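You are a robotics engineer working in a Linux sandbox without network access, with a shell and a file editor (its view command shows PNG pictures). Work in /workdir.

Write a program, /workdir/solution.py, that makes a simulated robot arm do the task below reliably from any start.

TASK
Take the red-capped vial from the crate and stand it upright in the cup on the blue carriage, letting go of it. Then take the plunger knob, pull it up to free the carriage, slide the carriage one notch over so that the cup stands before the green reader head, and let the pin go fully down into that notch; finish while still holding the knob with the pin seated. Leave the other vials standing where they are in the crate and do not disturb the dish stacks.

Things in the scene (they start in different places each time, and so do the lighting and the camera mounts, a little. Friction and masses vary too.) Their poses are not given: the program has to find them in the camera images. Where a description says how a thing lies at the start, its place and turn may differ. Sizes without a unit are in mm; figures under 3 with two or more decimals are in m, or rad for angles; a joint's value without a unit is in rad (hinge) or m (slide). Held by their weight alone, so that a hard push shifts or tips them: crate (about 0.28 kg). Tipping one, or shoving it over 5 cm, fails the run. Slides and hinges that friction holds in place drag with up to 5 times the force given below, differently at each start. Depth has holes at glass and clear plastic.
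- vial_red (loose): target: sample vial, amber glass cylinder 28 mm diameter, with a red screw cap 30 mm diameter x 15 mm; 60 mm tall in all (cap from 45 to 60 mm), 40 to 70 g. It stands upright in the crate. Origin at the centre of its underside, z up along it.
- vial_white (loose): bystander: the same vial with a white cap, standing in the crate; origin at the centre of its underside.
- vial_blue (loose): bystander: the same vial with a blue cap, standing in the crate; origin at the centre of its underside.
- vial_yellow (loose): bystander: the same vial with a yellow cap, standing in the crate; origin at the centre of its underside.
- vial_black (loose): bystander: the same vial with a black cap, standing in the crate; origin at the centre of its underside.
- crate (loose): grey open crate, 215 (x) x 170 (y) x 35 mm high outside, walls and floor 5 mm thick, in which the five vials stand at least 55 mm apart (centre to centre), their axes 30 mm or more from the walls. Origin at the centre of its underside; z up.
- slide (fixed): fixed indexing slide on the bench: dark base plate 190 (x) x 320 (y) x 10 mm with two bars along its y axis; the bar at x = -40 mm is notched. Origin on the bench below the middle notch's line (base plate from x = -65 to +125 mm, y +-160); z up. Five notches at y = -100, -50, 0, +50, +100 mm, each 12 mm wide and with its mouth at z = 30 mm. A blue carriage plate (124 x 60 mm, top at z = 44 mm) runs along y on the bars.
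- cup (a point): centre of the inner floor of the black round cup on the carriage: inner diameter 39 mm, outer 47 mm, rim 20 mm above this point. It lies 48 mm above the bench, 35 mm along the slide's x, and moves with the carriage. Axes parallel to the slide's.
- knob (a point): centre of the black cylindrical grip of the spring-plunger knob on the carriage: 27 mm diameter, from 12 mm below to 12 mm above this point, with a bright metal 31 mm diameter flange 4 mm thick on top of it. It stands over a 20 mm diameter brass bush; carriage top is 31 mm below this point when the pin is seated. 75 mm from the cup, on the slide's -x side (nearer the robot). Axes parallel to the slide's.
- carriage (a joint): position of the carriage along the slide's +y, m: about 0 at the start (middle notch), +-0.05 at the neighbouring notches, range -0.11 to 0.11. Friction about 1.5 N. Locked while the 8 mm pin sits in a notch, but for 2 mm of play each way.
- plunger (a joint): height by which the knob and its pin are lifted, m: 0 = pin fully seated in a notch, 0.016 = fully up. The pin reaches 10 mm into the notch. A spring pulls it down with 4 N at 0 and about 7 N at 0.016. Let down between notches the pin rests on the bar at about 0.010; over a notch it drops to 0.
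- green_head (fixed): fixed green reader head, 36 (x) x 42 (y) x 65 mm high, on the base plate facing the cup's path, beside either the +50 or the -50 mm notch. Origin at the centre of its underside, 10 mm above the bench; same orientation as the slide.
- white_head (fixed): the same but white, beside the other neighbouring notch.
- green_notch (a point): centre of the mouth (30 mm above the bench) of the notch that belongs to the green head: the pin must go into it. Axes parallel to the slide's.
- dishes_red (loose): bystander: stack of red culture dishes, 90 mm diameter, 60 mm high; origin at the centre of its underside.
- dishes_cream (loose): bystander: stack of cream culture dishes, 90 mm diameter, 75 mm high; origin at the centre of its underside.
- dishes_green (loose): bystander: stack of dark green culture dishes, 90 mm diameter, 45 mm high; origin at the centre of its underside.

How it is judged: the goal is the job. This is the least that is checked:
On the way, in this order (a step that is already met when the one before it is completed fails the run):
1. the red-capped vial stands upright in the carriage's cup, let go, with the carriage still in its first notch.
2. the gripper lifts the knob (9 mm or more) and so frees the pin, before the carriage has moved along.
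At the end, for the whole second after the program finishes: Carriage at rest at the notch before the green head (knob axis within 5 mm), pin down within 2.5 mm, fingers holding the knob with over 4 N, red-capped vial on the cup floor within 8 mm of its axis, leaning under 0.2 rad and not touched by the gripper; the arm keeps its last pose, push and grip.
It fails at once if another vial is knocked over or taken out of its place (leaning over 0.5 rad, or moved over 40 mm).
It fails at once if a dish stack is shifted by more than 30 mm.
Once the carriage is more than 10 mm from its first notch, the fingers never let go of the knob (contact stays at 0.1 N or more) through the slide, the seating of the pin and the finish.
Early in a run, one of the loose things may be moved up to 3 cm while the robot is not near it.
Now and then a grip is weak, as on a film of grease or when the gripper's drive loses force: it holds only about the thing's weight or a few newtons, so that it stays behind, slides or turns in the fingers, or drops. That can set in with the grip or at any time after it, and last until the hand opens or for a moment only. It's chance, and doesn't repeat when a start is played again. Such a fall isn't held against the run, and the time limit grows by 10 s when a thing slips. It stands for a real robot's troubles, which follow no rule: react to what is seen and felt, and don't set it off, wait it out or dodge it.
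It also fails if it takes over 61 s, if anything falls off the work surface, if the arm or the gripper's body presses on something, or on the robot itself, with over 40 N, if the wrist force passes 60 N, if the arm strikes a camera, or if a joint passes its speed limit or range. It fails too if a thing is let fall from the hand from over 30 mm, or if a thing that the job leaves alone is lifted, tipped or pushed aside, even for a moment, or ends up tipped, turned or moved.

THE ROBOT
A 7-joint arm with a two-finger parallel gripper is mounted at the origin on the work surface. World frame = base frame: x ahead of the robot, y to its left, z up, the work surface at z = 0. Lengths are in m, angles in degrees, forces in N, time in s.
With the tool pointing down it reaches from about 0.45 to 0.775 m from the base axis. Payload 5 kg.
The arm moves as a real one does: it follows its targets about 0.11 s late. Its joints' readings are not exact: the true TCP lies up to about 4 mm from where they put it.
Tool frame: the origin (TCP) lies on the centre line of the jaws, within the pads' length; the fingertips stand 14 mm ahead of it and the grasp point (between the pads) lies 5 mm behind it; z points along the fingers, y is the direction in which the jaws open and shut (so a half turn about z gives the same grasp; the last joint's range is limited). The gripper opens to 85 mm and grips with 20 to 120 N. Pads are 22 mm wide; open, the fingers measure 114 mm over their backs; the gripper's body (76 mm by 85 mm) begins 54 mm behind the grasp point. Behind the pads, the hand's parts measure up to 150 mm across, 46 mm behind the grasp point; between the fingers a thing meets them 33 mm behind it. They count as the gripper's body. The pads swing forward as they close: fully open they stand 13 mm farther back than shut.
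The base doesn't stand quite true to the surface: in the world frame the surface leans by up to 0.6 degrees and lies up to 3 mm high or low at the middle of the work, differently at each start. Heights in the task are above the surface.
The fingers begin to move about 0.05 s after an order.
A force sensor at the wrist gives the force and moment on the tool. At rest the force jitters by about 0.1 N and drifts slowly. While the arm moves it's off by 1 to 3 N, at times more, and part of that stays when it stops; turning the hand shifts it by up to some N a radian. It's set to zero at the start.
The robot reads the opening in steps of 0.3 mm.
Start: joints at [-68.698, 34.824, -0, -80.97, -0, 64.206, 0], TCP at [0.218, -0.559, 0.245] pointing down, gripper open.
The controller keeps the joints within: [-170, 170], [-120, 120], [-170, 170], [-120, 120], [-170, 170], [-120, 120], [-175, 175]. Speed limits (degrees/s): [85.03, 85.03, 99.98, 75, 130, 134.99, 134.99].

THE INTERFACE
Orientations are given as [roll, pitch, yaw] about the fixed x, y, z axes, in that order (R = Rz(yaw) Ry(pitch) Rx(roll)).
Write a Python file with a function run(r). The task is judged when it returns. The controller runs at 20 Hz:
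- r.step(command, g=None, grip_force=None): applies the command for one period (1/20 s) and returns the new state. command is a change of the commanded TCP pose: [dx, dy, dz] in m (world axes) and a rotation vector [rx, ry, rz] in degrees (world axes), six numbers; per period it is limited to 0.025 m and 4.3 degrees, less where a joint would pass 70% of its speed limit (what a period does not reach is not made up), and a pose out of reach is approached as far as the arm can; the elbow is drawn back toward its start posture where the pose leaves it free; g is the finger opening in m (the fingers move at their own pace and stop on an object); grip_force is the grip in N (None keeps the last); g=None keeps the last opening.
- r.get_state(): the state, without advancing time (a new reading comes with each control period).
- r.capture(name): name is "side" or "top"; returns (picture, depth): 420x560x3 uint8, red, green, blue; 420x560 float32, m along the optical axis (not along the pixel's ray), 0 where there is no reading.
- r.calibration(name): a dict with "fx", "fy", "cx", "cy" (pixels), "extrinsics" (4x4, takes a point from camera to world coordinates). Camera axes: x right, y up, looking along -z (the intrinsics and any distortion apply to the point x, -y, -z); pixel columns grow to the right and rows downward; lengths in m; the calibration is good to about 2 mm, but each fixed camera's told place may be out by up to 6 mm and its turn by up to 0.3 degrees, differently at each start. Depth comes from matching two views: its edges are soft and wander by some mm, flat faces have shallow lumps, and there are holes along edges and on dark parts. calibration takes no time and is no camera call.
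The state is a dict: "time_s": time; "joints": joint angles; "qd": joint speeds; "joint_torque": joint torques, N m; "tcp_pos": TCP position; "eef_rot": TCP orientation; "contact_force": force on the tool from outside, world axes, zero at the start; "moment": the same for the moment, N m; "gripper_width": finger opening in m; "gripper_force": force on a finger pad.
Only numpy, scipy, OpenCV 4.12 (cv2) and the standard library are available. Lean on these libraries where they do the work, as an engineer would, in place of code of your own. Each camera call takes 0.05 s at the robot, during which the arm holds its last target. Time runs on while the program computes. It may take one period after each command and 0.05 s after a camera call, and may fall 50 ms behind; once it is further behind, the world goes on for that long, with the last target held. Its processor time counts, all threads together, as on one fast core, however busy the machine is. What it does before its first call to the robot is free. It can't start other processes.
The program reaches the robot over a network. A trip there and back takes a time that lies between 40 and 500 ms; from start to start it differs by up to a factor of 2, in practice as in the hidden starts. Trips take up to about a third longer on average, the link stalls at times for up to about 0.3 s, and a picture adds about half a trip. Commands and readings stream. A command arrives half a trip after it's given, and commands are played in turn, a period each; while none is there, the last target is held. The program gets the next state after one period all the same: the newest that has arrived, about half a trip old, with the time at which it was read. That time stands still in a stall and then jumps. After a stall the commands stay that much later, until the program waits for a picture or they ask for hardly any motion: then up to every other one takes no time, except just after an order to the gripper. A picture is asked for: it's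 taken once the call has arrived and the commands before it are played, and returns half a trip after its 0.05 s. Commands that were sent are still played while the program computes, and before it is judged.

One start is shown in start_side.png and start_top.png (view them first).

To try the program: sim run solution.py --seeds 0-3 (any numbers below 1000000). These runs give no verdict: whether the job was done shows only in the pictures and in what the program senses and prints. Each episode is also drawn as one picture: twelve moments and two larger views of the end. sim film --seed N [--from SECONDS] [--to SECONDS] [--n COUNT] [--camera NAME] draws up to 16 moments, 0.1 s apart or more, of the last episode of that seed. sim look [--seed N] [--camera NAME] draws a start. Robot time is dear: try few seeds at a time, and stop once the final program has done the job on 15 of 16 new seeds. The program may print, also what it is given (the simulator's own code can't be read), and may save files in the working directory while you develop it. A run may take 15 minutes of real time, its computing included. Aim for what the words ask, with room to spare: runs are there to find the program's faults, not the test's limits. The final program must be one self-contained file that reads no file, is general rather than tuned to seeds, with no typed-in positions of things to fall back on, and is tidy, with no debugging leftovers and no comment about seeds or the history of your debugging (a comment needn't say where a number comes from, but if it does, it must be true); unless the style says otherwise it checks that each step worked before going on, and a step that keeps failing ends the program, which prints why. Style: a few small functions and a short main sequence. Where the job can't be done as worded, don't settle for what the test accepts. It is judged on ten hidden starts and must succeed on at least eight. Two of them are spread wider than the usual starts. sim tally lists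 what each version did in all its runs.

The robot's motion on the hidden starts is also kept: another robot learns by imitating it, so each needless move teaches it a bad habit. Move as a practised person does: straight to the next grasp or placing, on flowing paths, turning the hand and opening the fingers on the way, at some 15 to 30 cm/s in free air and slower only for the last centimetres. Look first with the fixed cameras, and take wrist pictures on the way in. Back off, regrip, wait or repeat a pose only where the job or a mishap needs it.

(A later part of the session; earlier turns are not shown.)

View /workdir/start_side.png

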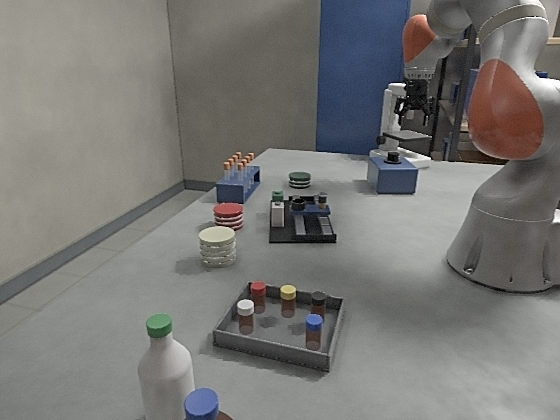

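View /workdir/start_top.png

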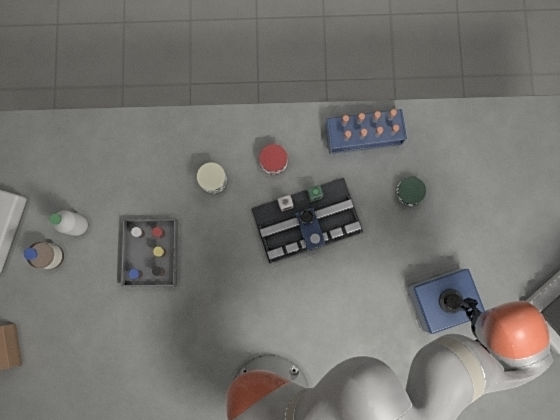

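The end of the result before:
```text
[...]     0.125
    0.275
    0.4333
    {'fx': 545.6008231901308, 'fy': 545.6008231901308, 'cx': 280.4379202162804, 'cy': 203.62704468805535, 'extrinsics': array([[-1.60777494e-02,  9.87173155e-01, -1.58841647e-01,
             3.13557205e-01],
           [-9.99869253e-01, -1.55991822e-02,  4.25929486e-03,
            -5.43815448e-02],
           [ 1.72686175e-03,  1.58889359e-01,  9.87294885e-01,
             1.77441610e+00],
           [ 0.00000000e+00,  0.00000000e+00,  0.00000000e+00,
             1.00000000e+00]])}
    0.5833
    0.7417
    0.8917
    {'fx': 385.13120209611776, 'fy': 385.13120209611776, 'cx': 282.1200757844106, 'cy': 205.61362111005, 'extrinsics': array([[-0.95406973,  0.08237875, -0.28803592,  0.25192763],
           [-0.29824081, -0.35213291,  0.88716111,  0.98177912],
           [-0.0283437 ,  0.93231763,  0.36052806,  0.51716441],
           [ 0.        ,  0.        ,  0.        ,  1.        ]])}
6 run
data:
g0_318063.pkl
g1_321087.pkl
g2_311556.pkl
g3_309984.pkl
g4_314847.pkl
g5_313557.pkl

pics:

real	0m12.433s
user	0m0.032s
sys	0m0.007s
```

```bash
cd /workdir; cat > v.py <<'E'
import pickle,glob,numpy as np,cv2
def cloud(dep,c):
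    v,u=np.mgrid[:420,:560]
    p=np.stack([(u-c['cx'])/c['fx']*dep,-(v-c['cy'])/c['fy']*dep,-dep],-1)
    E=c['extrinsics'];return p@E[:3,:3].T+E[:3,3]
fs=sorted(glob.glob('data/g*.pkl'))
if __name__=="__main__":
  T=[];S=[]
  for f in fs:
    d=pickle.load(open(f,'rb'))
    T.append(d['top'][0][0][...,::-1]);S.append(d['side'][0][0][...,::-1])
  cv2.imwrite('pics/T.png',np.vstack([np.hstack(T[:3]),np.hstack(T[3:6])]))
  cv2.imwrite('pics/S.png',np.vstack([np.hstack(S[:3]),np.hstack(S[3:6])]))
  d=pickle.load(open(fs[1],'rb'))
  for n,(a,b,c,e),k in (('top',(160,300,100,380),5),('side',(170,380,190,370),4)):
    im,dep=d[n][0];P=cloud(dep,d[n+'_cal'])
    z=cv2.applyColorMap(np.clip((P[...,2]+.01)/.11*255,0,255).astype('u1'),cv2.COLORMAP_TURBO);z[dep==0]=0
    o=[cv2.resize(x[a:b,c:e],None,fx=k,fy=k,interpolation=cv2.INTER_NEAREST) for x in (im[...,::-1],z)]
    cv2.imwrite('pics/z%s.png'%n,np.vstack(o) if n=='top' else np.hstack(o))
    print(np.std(d[n][0][0].astype(float)-d[n][1][0]), np.median(abs(d[n][0][1]-d[n][1][1])))
E
python3 v.py
```

View /workdir/pics/T.png

View /workdir/pics/S.png

View /workdir/pics/ztop.png

View /workdir/pics/zside.png

```text
2.3280833820254223 0.005512476
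3.14976016707919 0.0032997131
```

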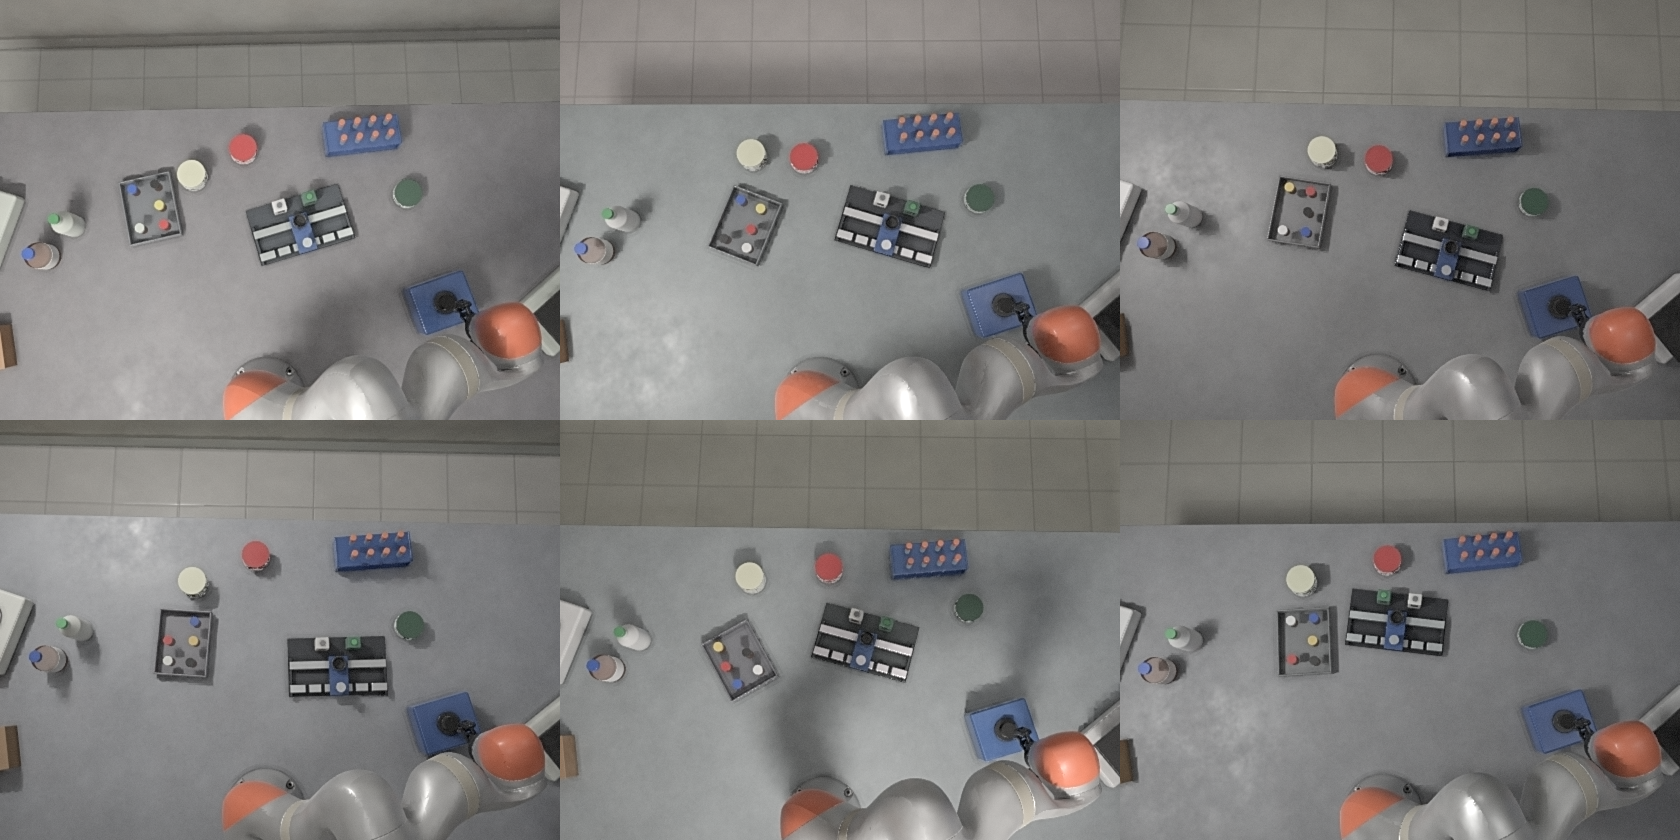

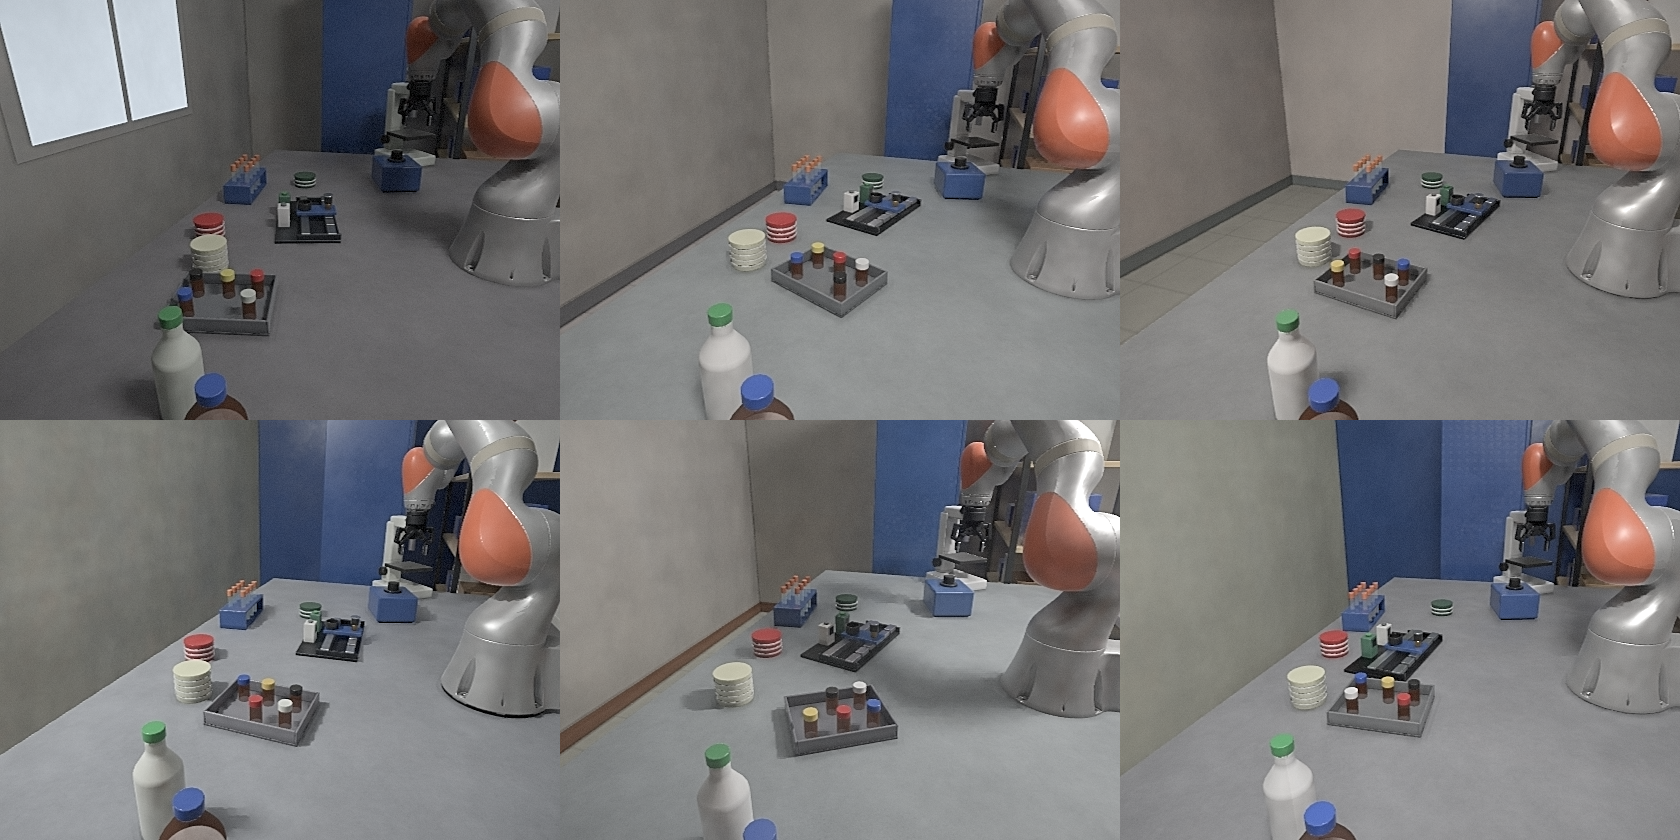

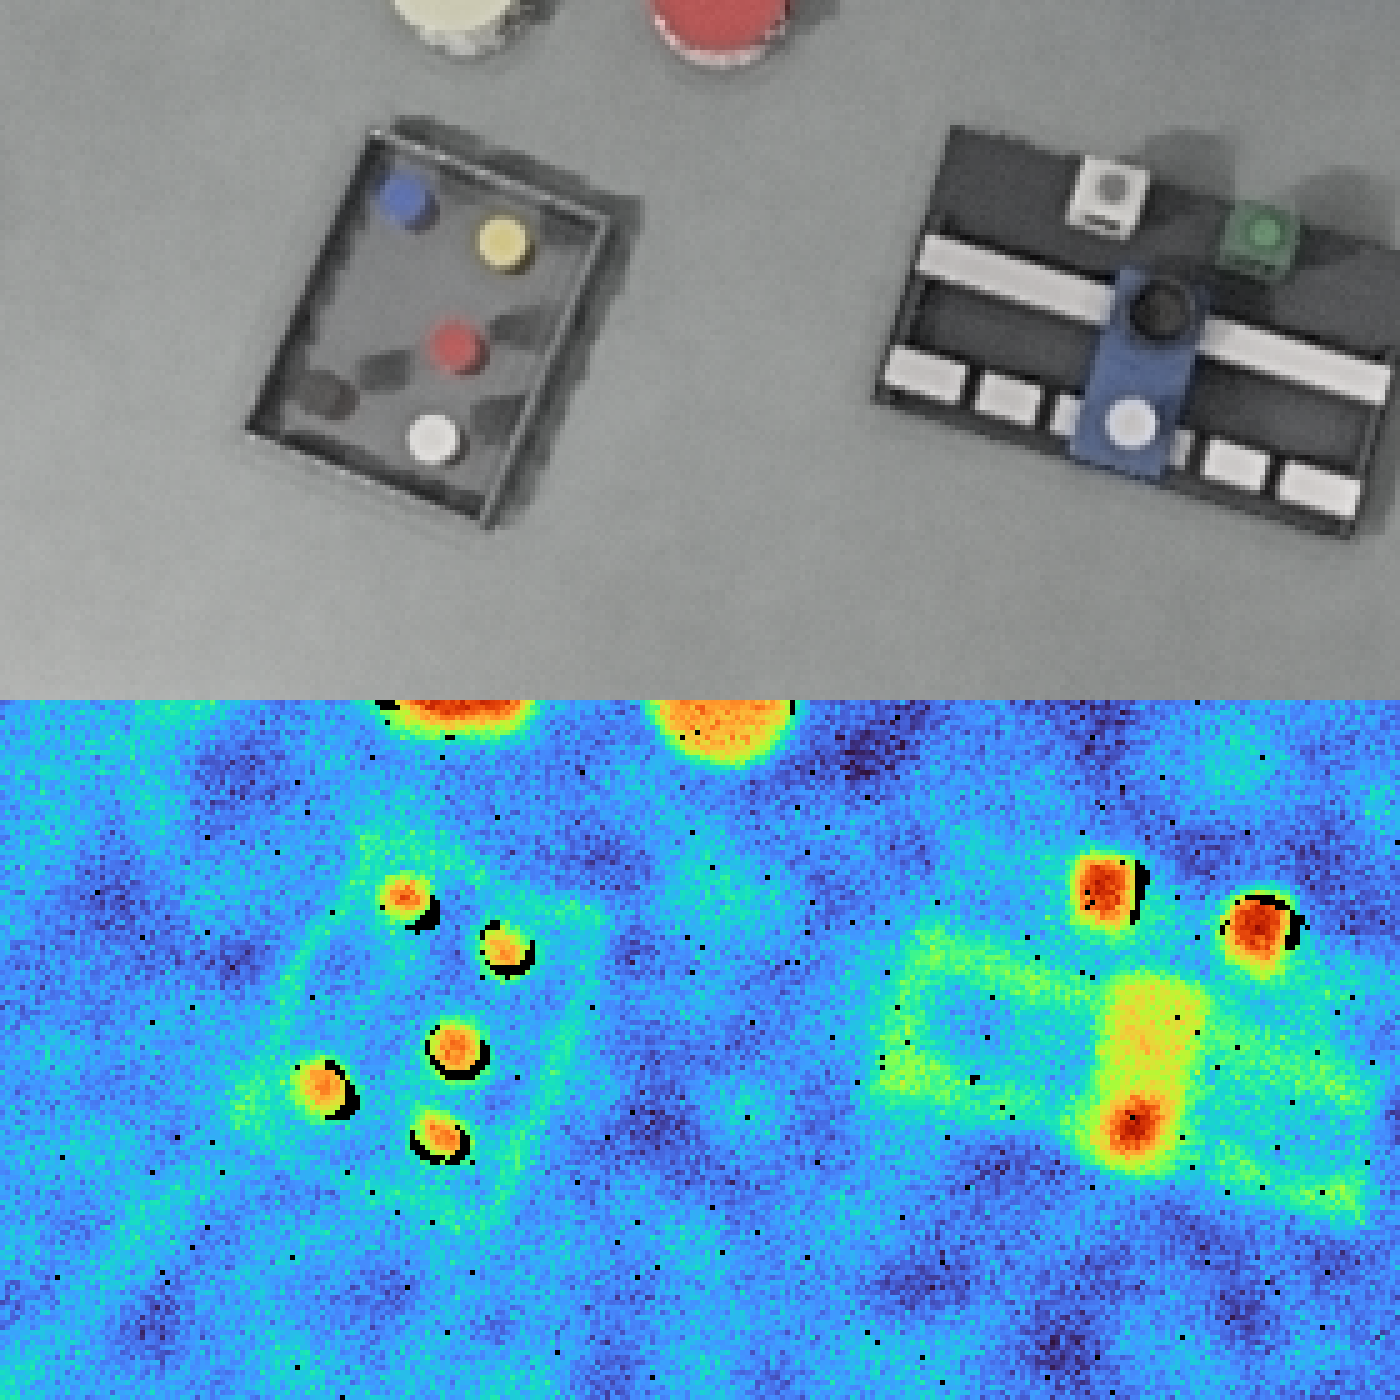

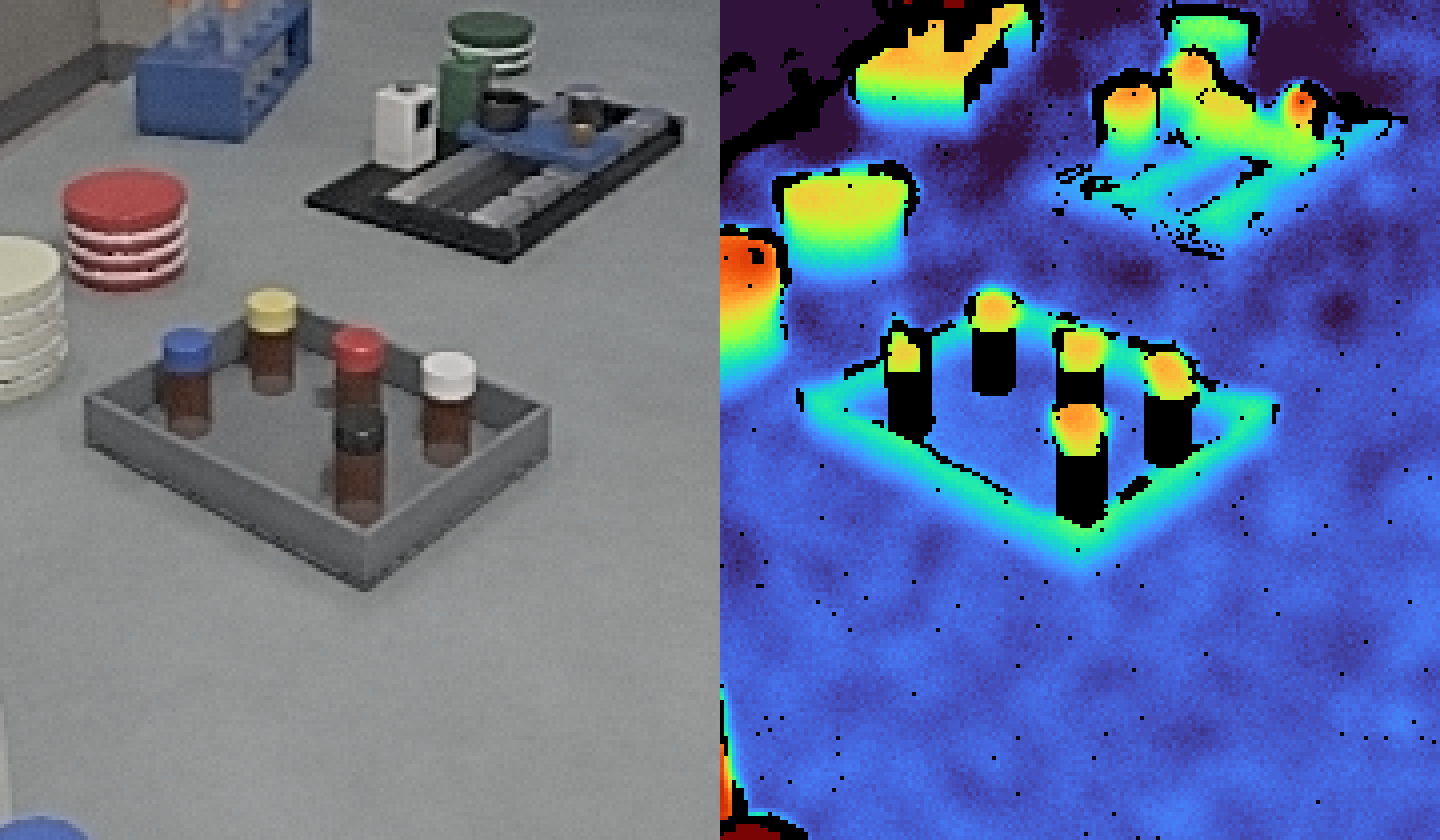

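```bash
cd /workdir; cat > p.py <<'E'
from v import *
for f in fs:
    d=pickle.load(open(f,'rb'))
    for n in('top','side'):
      for k in (0,1):
        P=cloud(d[n][k][1],d[n+'_cal']).reshape(-1,3)
        P=P[(P[:,0]>.25)&(P[:,0]<.85)&(abs(P[:,1]-.1)<.5)&(abs(P[:,2])<.03)]
        A=np.c_[P[:,:2]-[.55,.1],np.ones(len(P))];m=np.ones(len(P),bool)
        for i in range(5):
            c=np.linalg.lstsq(A[m],P[m,2],rcond=None)[0];e=P[:,2]-A@c;m=abs(e)<2*e[m].std()+.001
        print(f[5:7],n,np.degrees(c[:2]).round(2),(c[2]*1e3).round(1),(e[m].std()*1e3).round(1),end=' | ')
    print()
    im=d['top'][0][0]
O=[]
for f in fs:
    d=pickle.load(open(f,'rb'));c=d['top_cal'];im=d['top'][0][0]
    hsv=cv2.cvtColor(im,cv2.COLOR_RGB2HSV)
    b=((abs(hsv[...,0].astype(int)-110)<12)&(hsv[...,1]>70)).astype('u1')
    n,l,st,ce=cv2.connectedComponentsWithStats(b)
    i=[j for j in range(n) if 300<st[j,4]<800][0];x,y=ce[i].astype(int)
    O.append(cv2.resize(im[y-55:y+45,x-65:x+65,::-1],None,fx=5,fy=5,interpolation=cv2.INTER_CUBIC))
cv2.imwrite('pics/a.png',np.vstack([np.hstack(O[:3]),np.hstack(O[3:6])]))
E
python3 p.py
cat > ex1.py <<'E'
import numpy as np, pickle, cv2
from scipy.spatial.transform import Rotation as Ro
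def run(r):
    im,dep=r.capture('top');c=r.calibration('top');E=c['extrinsics']
    def back(u,v,z):
        d=E[:3,:3]@[(u-c['cx'])/c['fx'],-(v-c['cy'])/c['fy'],-1];return E[:3,3]+d*(z-E[2,3])/d[2]
    hsv=cv2.cvtColor(im,cv2.COLOR_RGB2HSV).astype(int)
    n,l,st,ce=cv2.connectedComponentsWithStats((((hsv[...,0]<5)|(hsv[...,0]>172))&(hsv[...,1]>90)).astype('u1'))
    i=[j for j in range(n) if 45<st[j,4]<130 and ce[j,0]<230][0];V=back(*ce[i],.065)
    n,l,st,ce=cv2.connectedComponentsWithStats(((abs(hsv[...,0]-110)<12)&(hsv[...,1]>70)).astype('u1'))
    i=[j for j in range(n) if 300<st[j,4]<800][0];C=back(*ce[i],.044)
    s=r.get_state();cur=np.r_[s['tcp_pos'],s['eef_rot'][2]];log=[];pics=[]
    def go(p,yaw,T,g=None):
        nonlocal cur
        a=cur.copy();b=np.r_[p,yaw];N=int(T*20)
        pol=lambda q:np.r_[np.hypot(q[0],q[1]),np.arctan2(q[1],q[0]),q[2:]]
        for k in range(1,N+9):
            t=min(1,k/N);t=t**3*(10-15*t+6*t*t);q=pol(a)*(1-t)+pol(b)*t;q=np.r_[q[0]*np.cos(q[1]),q[0]*np.sin(q[1]),q[2:]]
            d=q-cur;cur=q;s=r.step([*d[:3],0,0,d[3]],g,40);log.append((cur,s))
        print(cur,s['tcp_pos'],s['eef_rot'],s['contact_force'],s['moment'],s['gripper_width'],s['joints'].round())
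        pics.append((s,r.capture('top'),r.capture('side')))
    go([V[0],V[1],.13],-70,4.5,.055)
    go([V[0],V[1],.10],-70,1)
    go([V[0],V[1],.10],-25,1.5)
    go([V[0],V[1],.10],20,1.5)
    go([V[0],V[1],.16],20,1)
    go([C[0],C[1],.16],-70,2.5)
    go([C[0],C[1],.13],0,2.)
    pickle.dump((log,pics,c,r.calibration('side')),open('data/ex1.pkl','wb'))
E
sim run ex1.py --seeds 0
python3 - <<'E'
import pickle,cv2,numpy as np
log,pics,ct,cs=pickle.load(open('data/ex1.pkl','rb'))
def pr(c,p):
    q=c['extrinsics'][:3,:3].T@(p-c['extrinsics'][:3,3]);return int(c['cx']+c['fx']*q[0]/-q[2]),int(c['cy']-c['fy']*q[1]/-q[2])
R=[]
for c,k in((ct,1),(cs,2)):
    O=[]
    for p in pics:
        u,v=pr(c,p[0]['tcp_pos']);o=cv2.resize(p[k][0][v-55:v+45,u-45:u+45,::-1],None,fx=5,fy=5,interpolation=cv2.INTER_CUBIC);cv2.circle(o,(227,277),3,(0,255,0));O.append(o)
    R+=O
cv2.imwrite('pics/b.png',np.vstack([np.hstack([R[i] for i in r]) for r in((1,2,3,5),(8,9,10,12))]))
E
```

View /workdir/pics/a.png

View /workdir/pics/b.png

```text
g0 top [-0.44  0.34] 0.1 5.9 | g0 top [-0.31  0.35] -0.1 5.9 | g0 side [-0.54 -0.18] -3.9 2.0 | g0 side [-0.5  -0.19] -3.9 2.1 | 
g1 top [-0.09  0.31] 11.9 5.7 | g1 top [-0.14  0.35] 11.6 5.5 | g1 side [-0.25  0.41] -0.9 2.0 | g1 side [-0.22  0.4 ] -0.8 1.9 | 
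g2 top [0.4  0.46] -8.8 6.0 | g2 top [0.33 0.29] -8.7 5.9 | g2 side [0.42 0.47] 0.1 2.0 | g2 side [0.43 0.48] 0.3 2.0 | 
g3 top [ 0.48 -0.14] 2.3 5.8 | g3 top [ 0.35 -0.23] 2.4 5.8 | g3 side [ 0.6  -0.12] 4.1 1.9 | g3 side [ 0.63 -0.13] 4.0 1.9 | 
g4 top [-0.34 -0.17] -2.7 5.9 | g4 top [-0.51 -0.15] -3.0 5.9 | g4 side [-0.41 -0.06] -6.7 2.0 | g4 side [-0.43  0.04] -7.1 2.0 | 
g5 top [0.22 0.52] -4.7 5.8 | g5 top [0.26 0.51] -4.9 5.8 | g5 side [0.1  0.63] 4.5 2.0 | g5 side [0.13 0.55] 5.0 2.0 | 
seed 0: ran (20.44 s)
  peaks (forces smoothed over 0.04 s; joint_speed as a share of its limit): {'wrist_N': 1.05, 'joint_speed': 0.43}
  printed:
    [  0.52171905   0.21661576   0.13       -70.        ] [0.52170926 0.2166033  0.13002381] [-1.79995453e+02  8.66286141e-04 -7.00079327e+01] [-0.04899157 -0.06022749  0.0443945 ] [-0.00157106 -0.00346985  0.0039361 ] 0.055104 [ 21.  40.   2. -92.  -2.  48.  94.]
    [  0.52171905   0.21661576   0.1        -70.        ] [0.52167753 0.21659477 0.10000295] [-1.79999805e+02  8.44054566e-05 -7.00066555e+01] [0.14570608 0.02806167 0.09066132] [ 0.00879198 -0.01084702 -0.00288378] 0.055104 [ 22.  42.   1. -93.  -1.  45.  93.]
    [  0.52171905   0.21661576   0.1        -25.        ] [0.52165725 0.21662067 0.10000991] [ 1.79999551e+02  2.58264771e-04 -2.49998909e+01] [-2.02908496 -0.33396179 -0.04618919] [-0.01390628  0.06031322  0.00965858] 0.055104 [ 17.  43.   8. -93.  -8.  45.  54.]
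    [ 0.52171905  0.21661576  0.1        20.        ] [0.52165321 0.21657099 0.09998833] [1.79999742e+02 4.18915925e-03 1.99930056e+01] [-3.07194265 -1.91223758 -0.00859234] [-0.06485596  0.09897756  0.03586591] 0.055104 [ 14.  43.  12. -93. -12.  45.  11.]
    [ 0.52171905  0.21661576  0.16       20.        ] [0.52164961 0.2166537  0.16002651] [-1.79997661e+02 -4.20988448e-04  1.99993368e+01] [-2.96697187 -1.93325299 -0.08924164] [-0.06608243  0.09590269  0.02509334] 0.055104 [ 17.  37.   8. -92.  -6.  52.   7.]
    [  0.4922192   -0.20893764   0.16       -70.        ] [ 0.4922002  -0.20892311  0.16000999] [-1.79999660e+02 -1.56519845e-04 -6.99996042e+01] [0.03549394 0.15984817 0.03571022] [ 0.00200634 -0.00113413 -0.00116249] 0.055104 [-14.  34. -12. -97.   9.  49.  40.]
    [ 0.4922192  -0.20893764  0.13        0.        ] [ 0.49220481 -0.20891108  0.13002069] [-1.79998700e+02 -3.52313288e-03 -1.43230138e-03] [-2.62425465 -1.25670075  0.11438823] [-0.03954186  0.08707808  0.015372  ] 0.055104 [-27.  37.   6. -98.  -5.  45. -19.]
seed 0 drawn, picture: /workdir/pics/film_7_0.png
1 run
```

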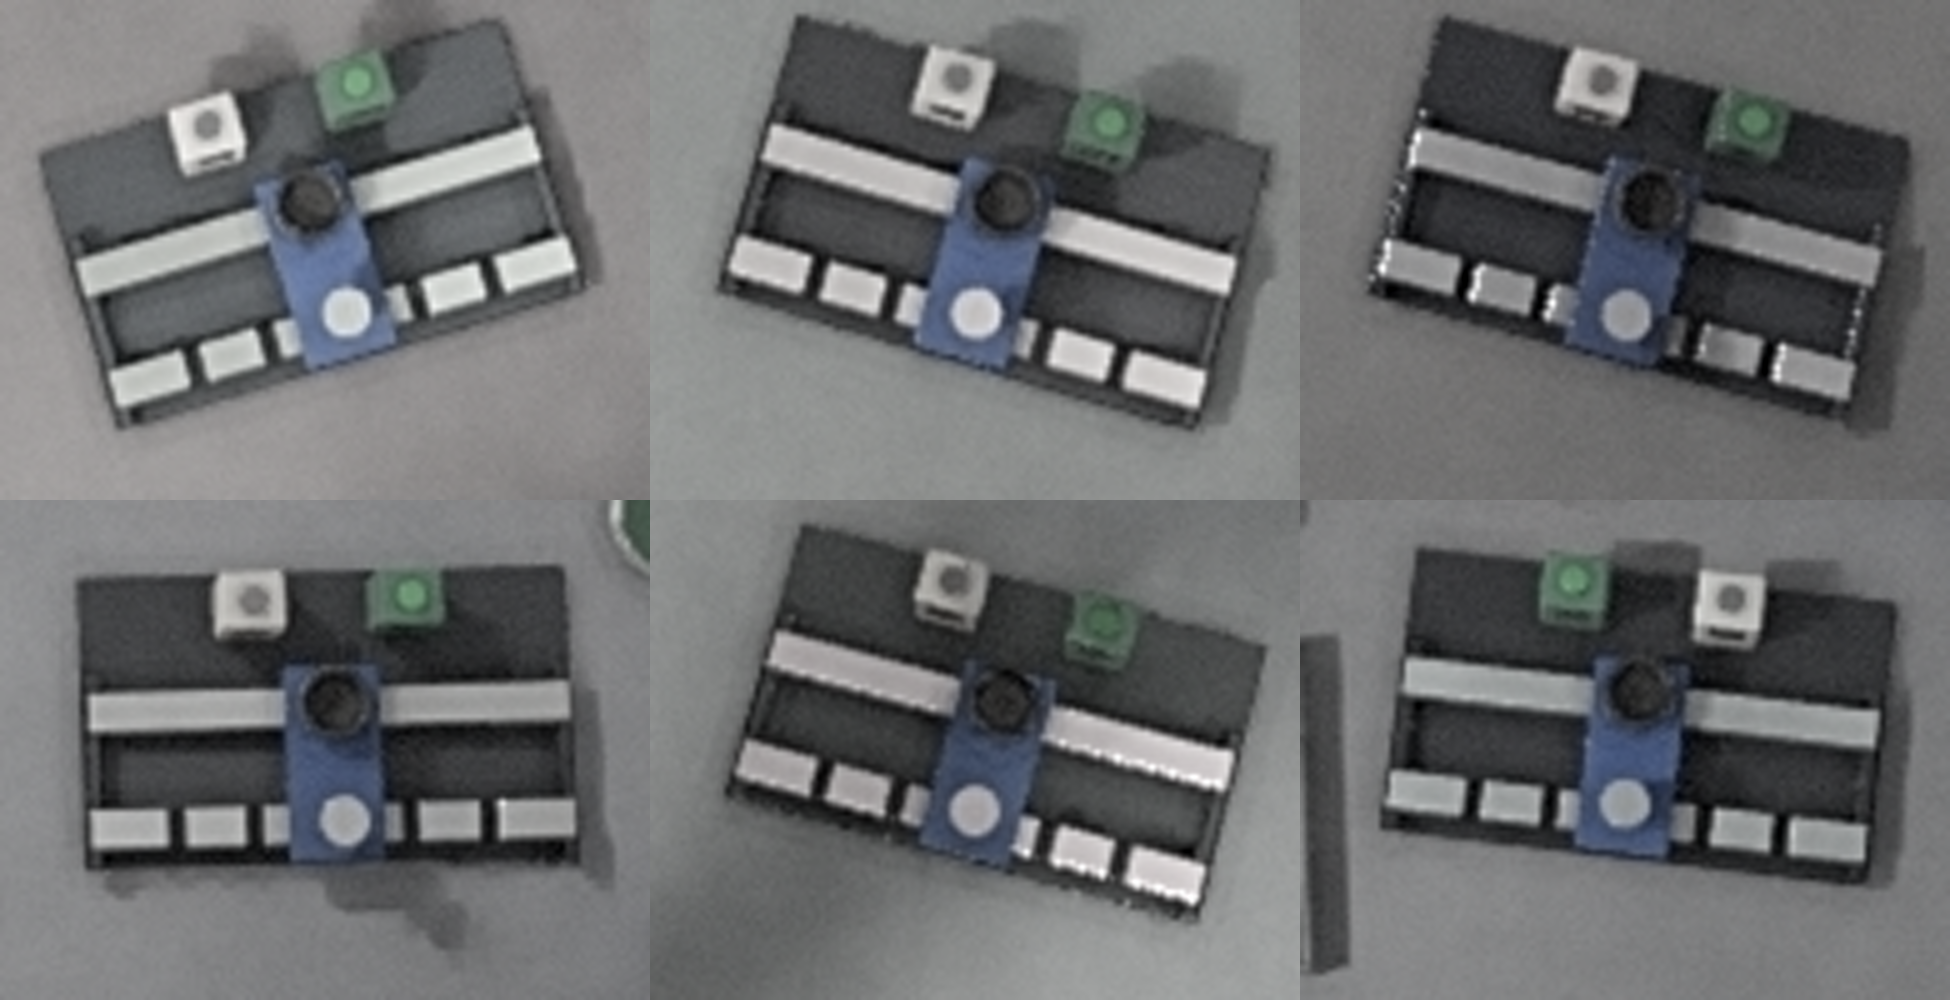

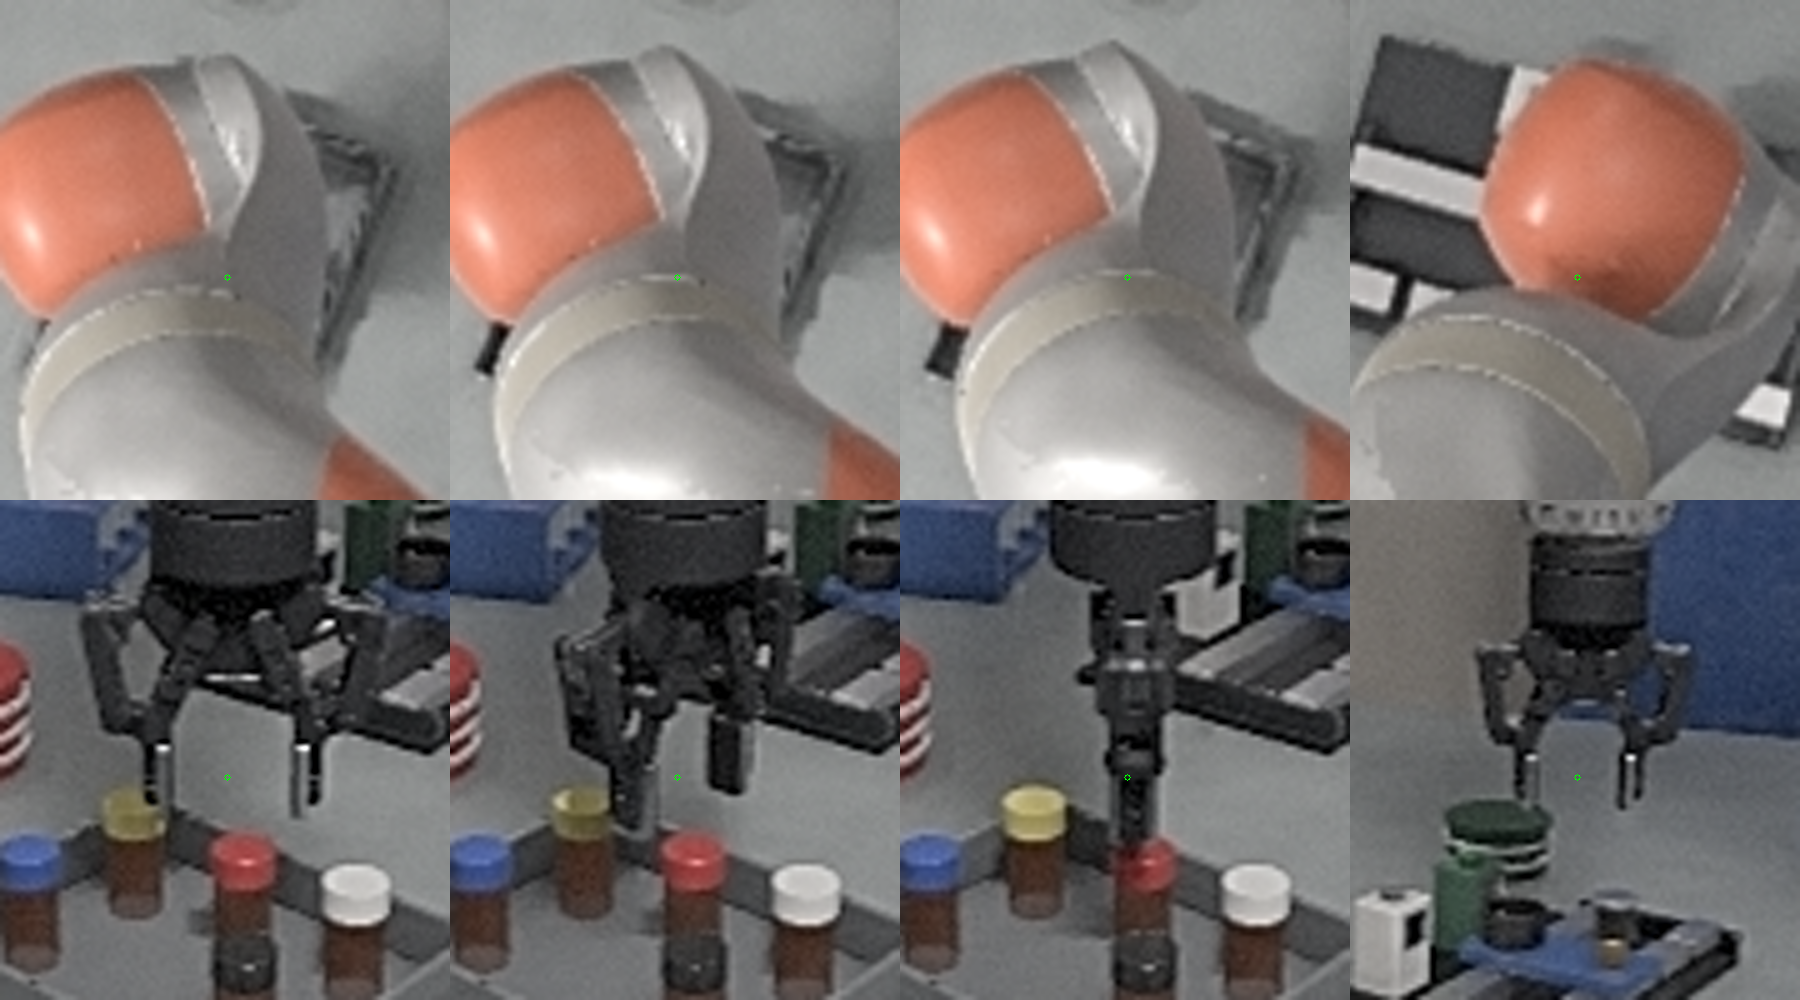

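```bash
cd /workdir; python3 - <<'E'
import pickle,cv2,numpy as np,scipy
from v import *
print(scipy.__version__,np.__version__)
log,pics,ct,cs=pickle.load(open('data/ex1.pkl','rb'))
def pr(c,p):
    q=(p-c['extrinsics'][:3,3])@c['extrinsics'][:3,:3];return np.stack([c['cx']+c['fx']*q[...,0]/-q[...,2],c['cy']-c['fy']*q[...,1]/-q[...,2]],-1)
O=[]
for i in (0,2,3,5,6):
    p=pics[i];t=p[0]['tcp_pos'];d=t-cs['extrinsics'][:3,3];d[2]=0;d/=np.linalg.norm(d);l=np.array([d[1],-d[0],0])
    b,a=np.mgrid[260:-60:-1/3,-70:70:1/3]/1e3
    uv=pr(cs,t+a[...,None]*l+b[...,None]*np.array([0,0,1.])).astype('f4')
    o=cv2.remap(p[2][0][...,::-1].copy(),uv[...,0],uv[...,1],cv2.INTER_CUBIC)
    o=(255*(o/255)**.7).astype('u1')
    for z in range(-40,260,20): cv2.putText(o,'-%d'%z if z>=0 else '--%d'%-z,(0,(260-z)*3+4),0,.4,(0,255,255))
    o[::6,210]=(0,255,0)
    O.append(o)
cv2.imwrite('pics/b.png',np.hstack(O))
for c,s in log[20:110:8]: print(s['time_s'],(c[:3]-s['tcp_pos']).round(4),s['contact_force'].round(2),s['moment'].round(3))
E
```

View /workdir/pics/b.png

```text
1.16.1 2.3.5
1.1667 [ 0.0267  0.0153 -0.0037] [-0.15 -0.47 -0.41] [-0.018  0.026 -0.001]
1.5667 [ 0.0377  0.0303 -0.0059] [-0.89 -0.4   0.14] [-0.028  0.026 -0.   ]
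1.9667 [ 0.0383  0.0477 -0.0075] [ 1.06 -1.48 -0.2 ] [-0.024 -0.003  0.003]
2.3667 [ 0.0273  0.0607 -0.0082] [-0.23 -0.18 -0.36] [-0.026 -0.022  0.   ]
2.7667 [ 0.0102  0.0629 -0.0079] [ 1.78  1.57 -1.33] [-0.001 -0.035  0.002]
3.1667 [-0.004   0.0531 -0.0067] [-0.25  0.17 -0.72] [ 0.02  -0.027  0.   ]
3.5667 [-0.0096  0.0361 -0.0048] [ 0.22 -0.75 -0.23] [ 0.024 -0.013  0.001]
3.9667 [-0.0072  0.0184 -0.0026] [-0.3   0.41 -0.33] [ 0.027 -0.001 -0.002]
4.3667 [-0.0021  0.0048 -0.0007] [-0.49  0.45 -0.46] [ 0.018  0.009 -0.001]
4.7667 [ 0.  0. -0.] [-0.11 -0.09 -0.09] [ 0.001 -0.001 -0.002]
5.475 [ 0.0001  0.     -0.0008] [-0.05 -0.    0.05] [-0.003 -0.01   0.006]
5.875 [ 0.     -0.     -0.0089] [ 0.24 -0.31  0.58] [ 0.007 -0.015 -0.004]
```

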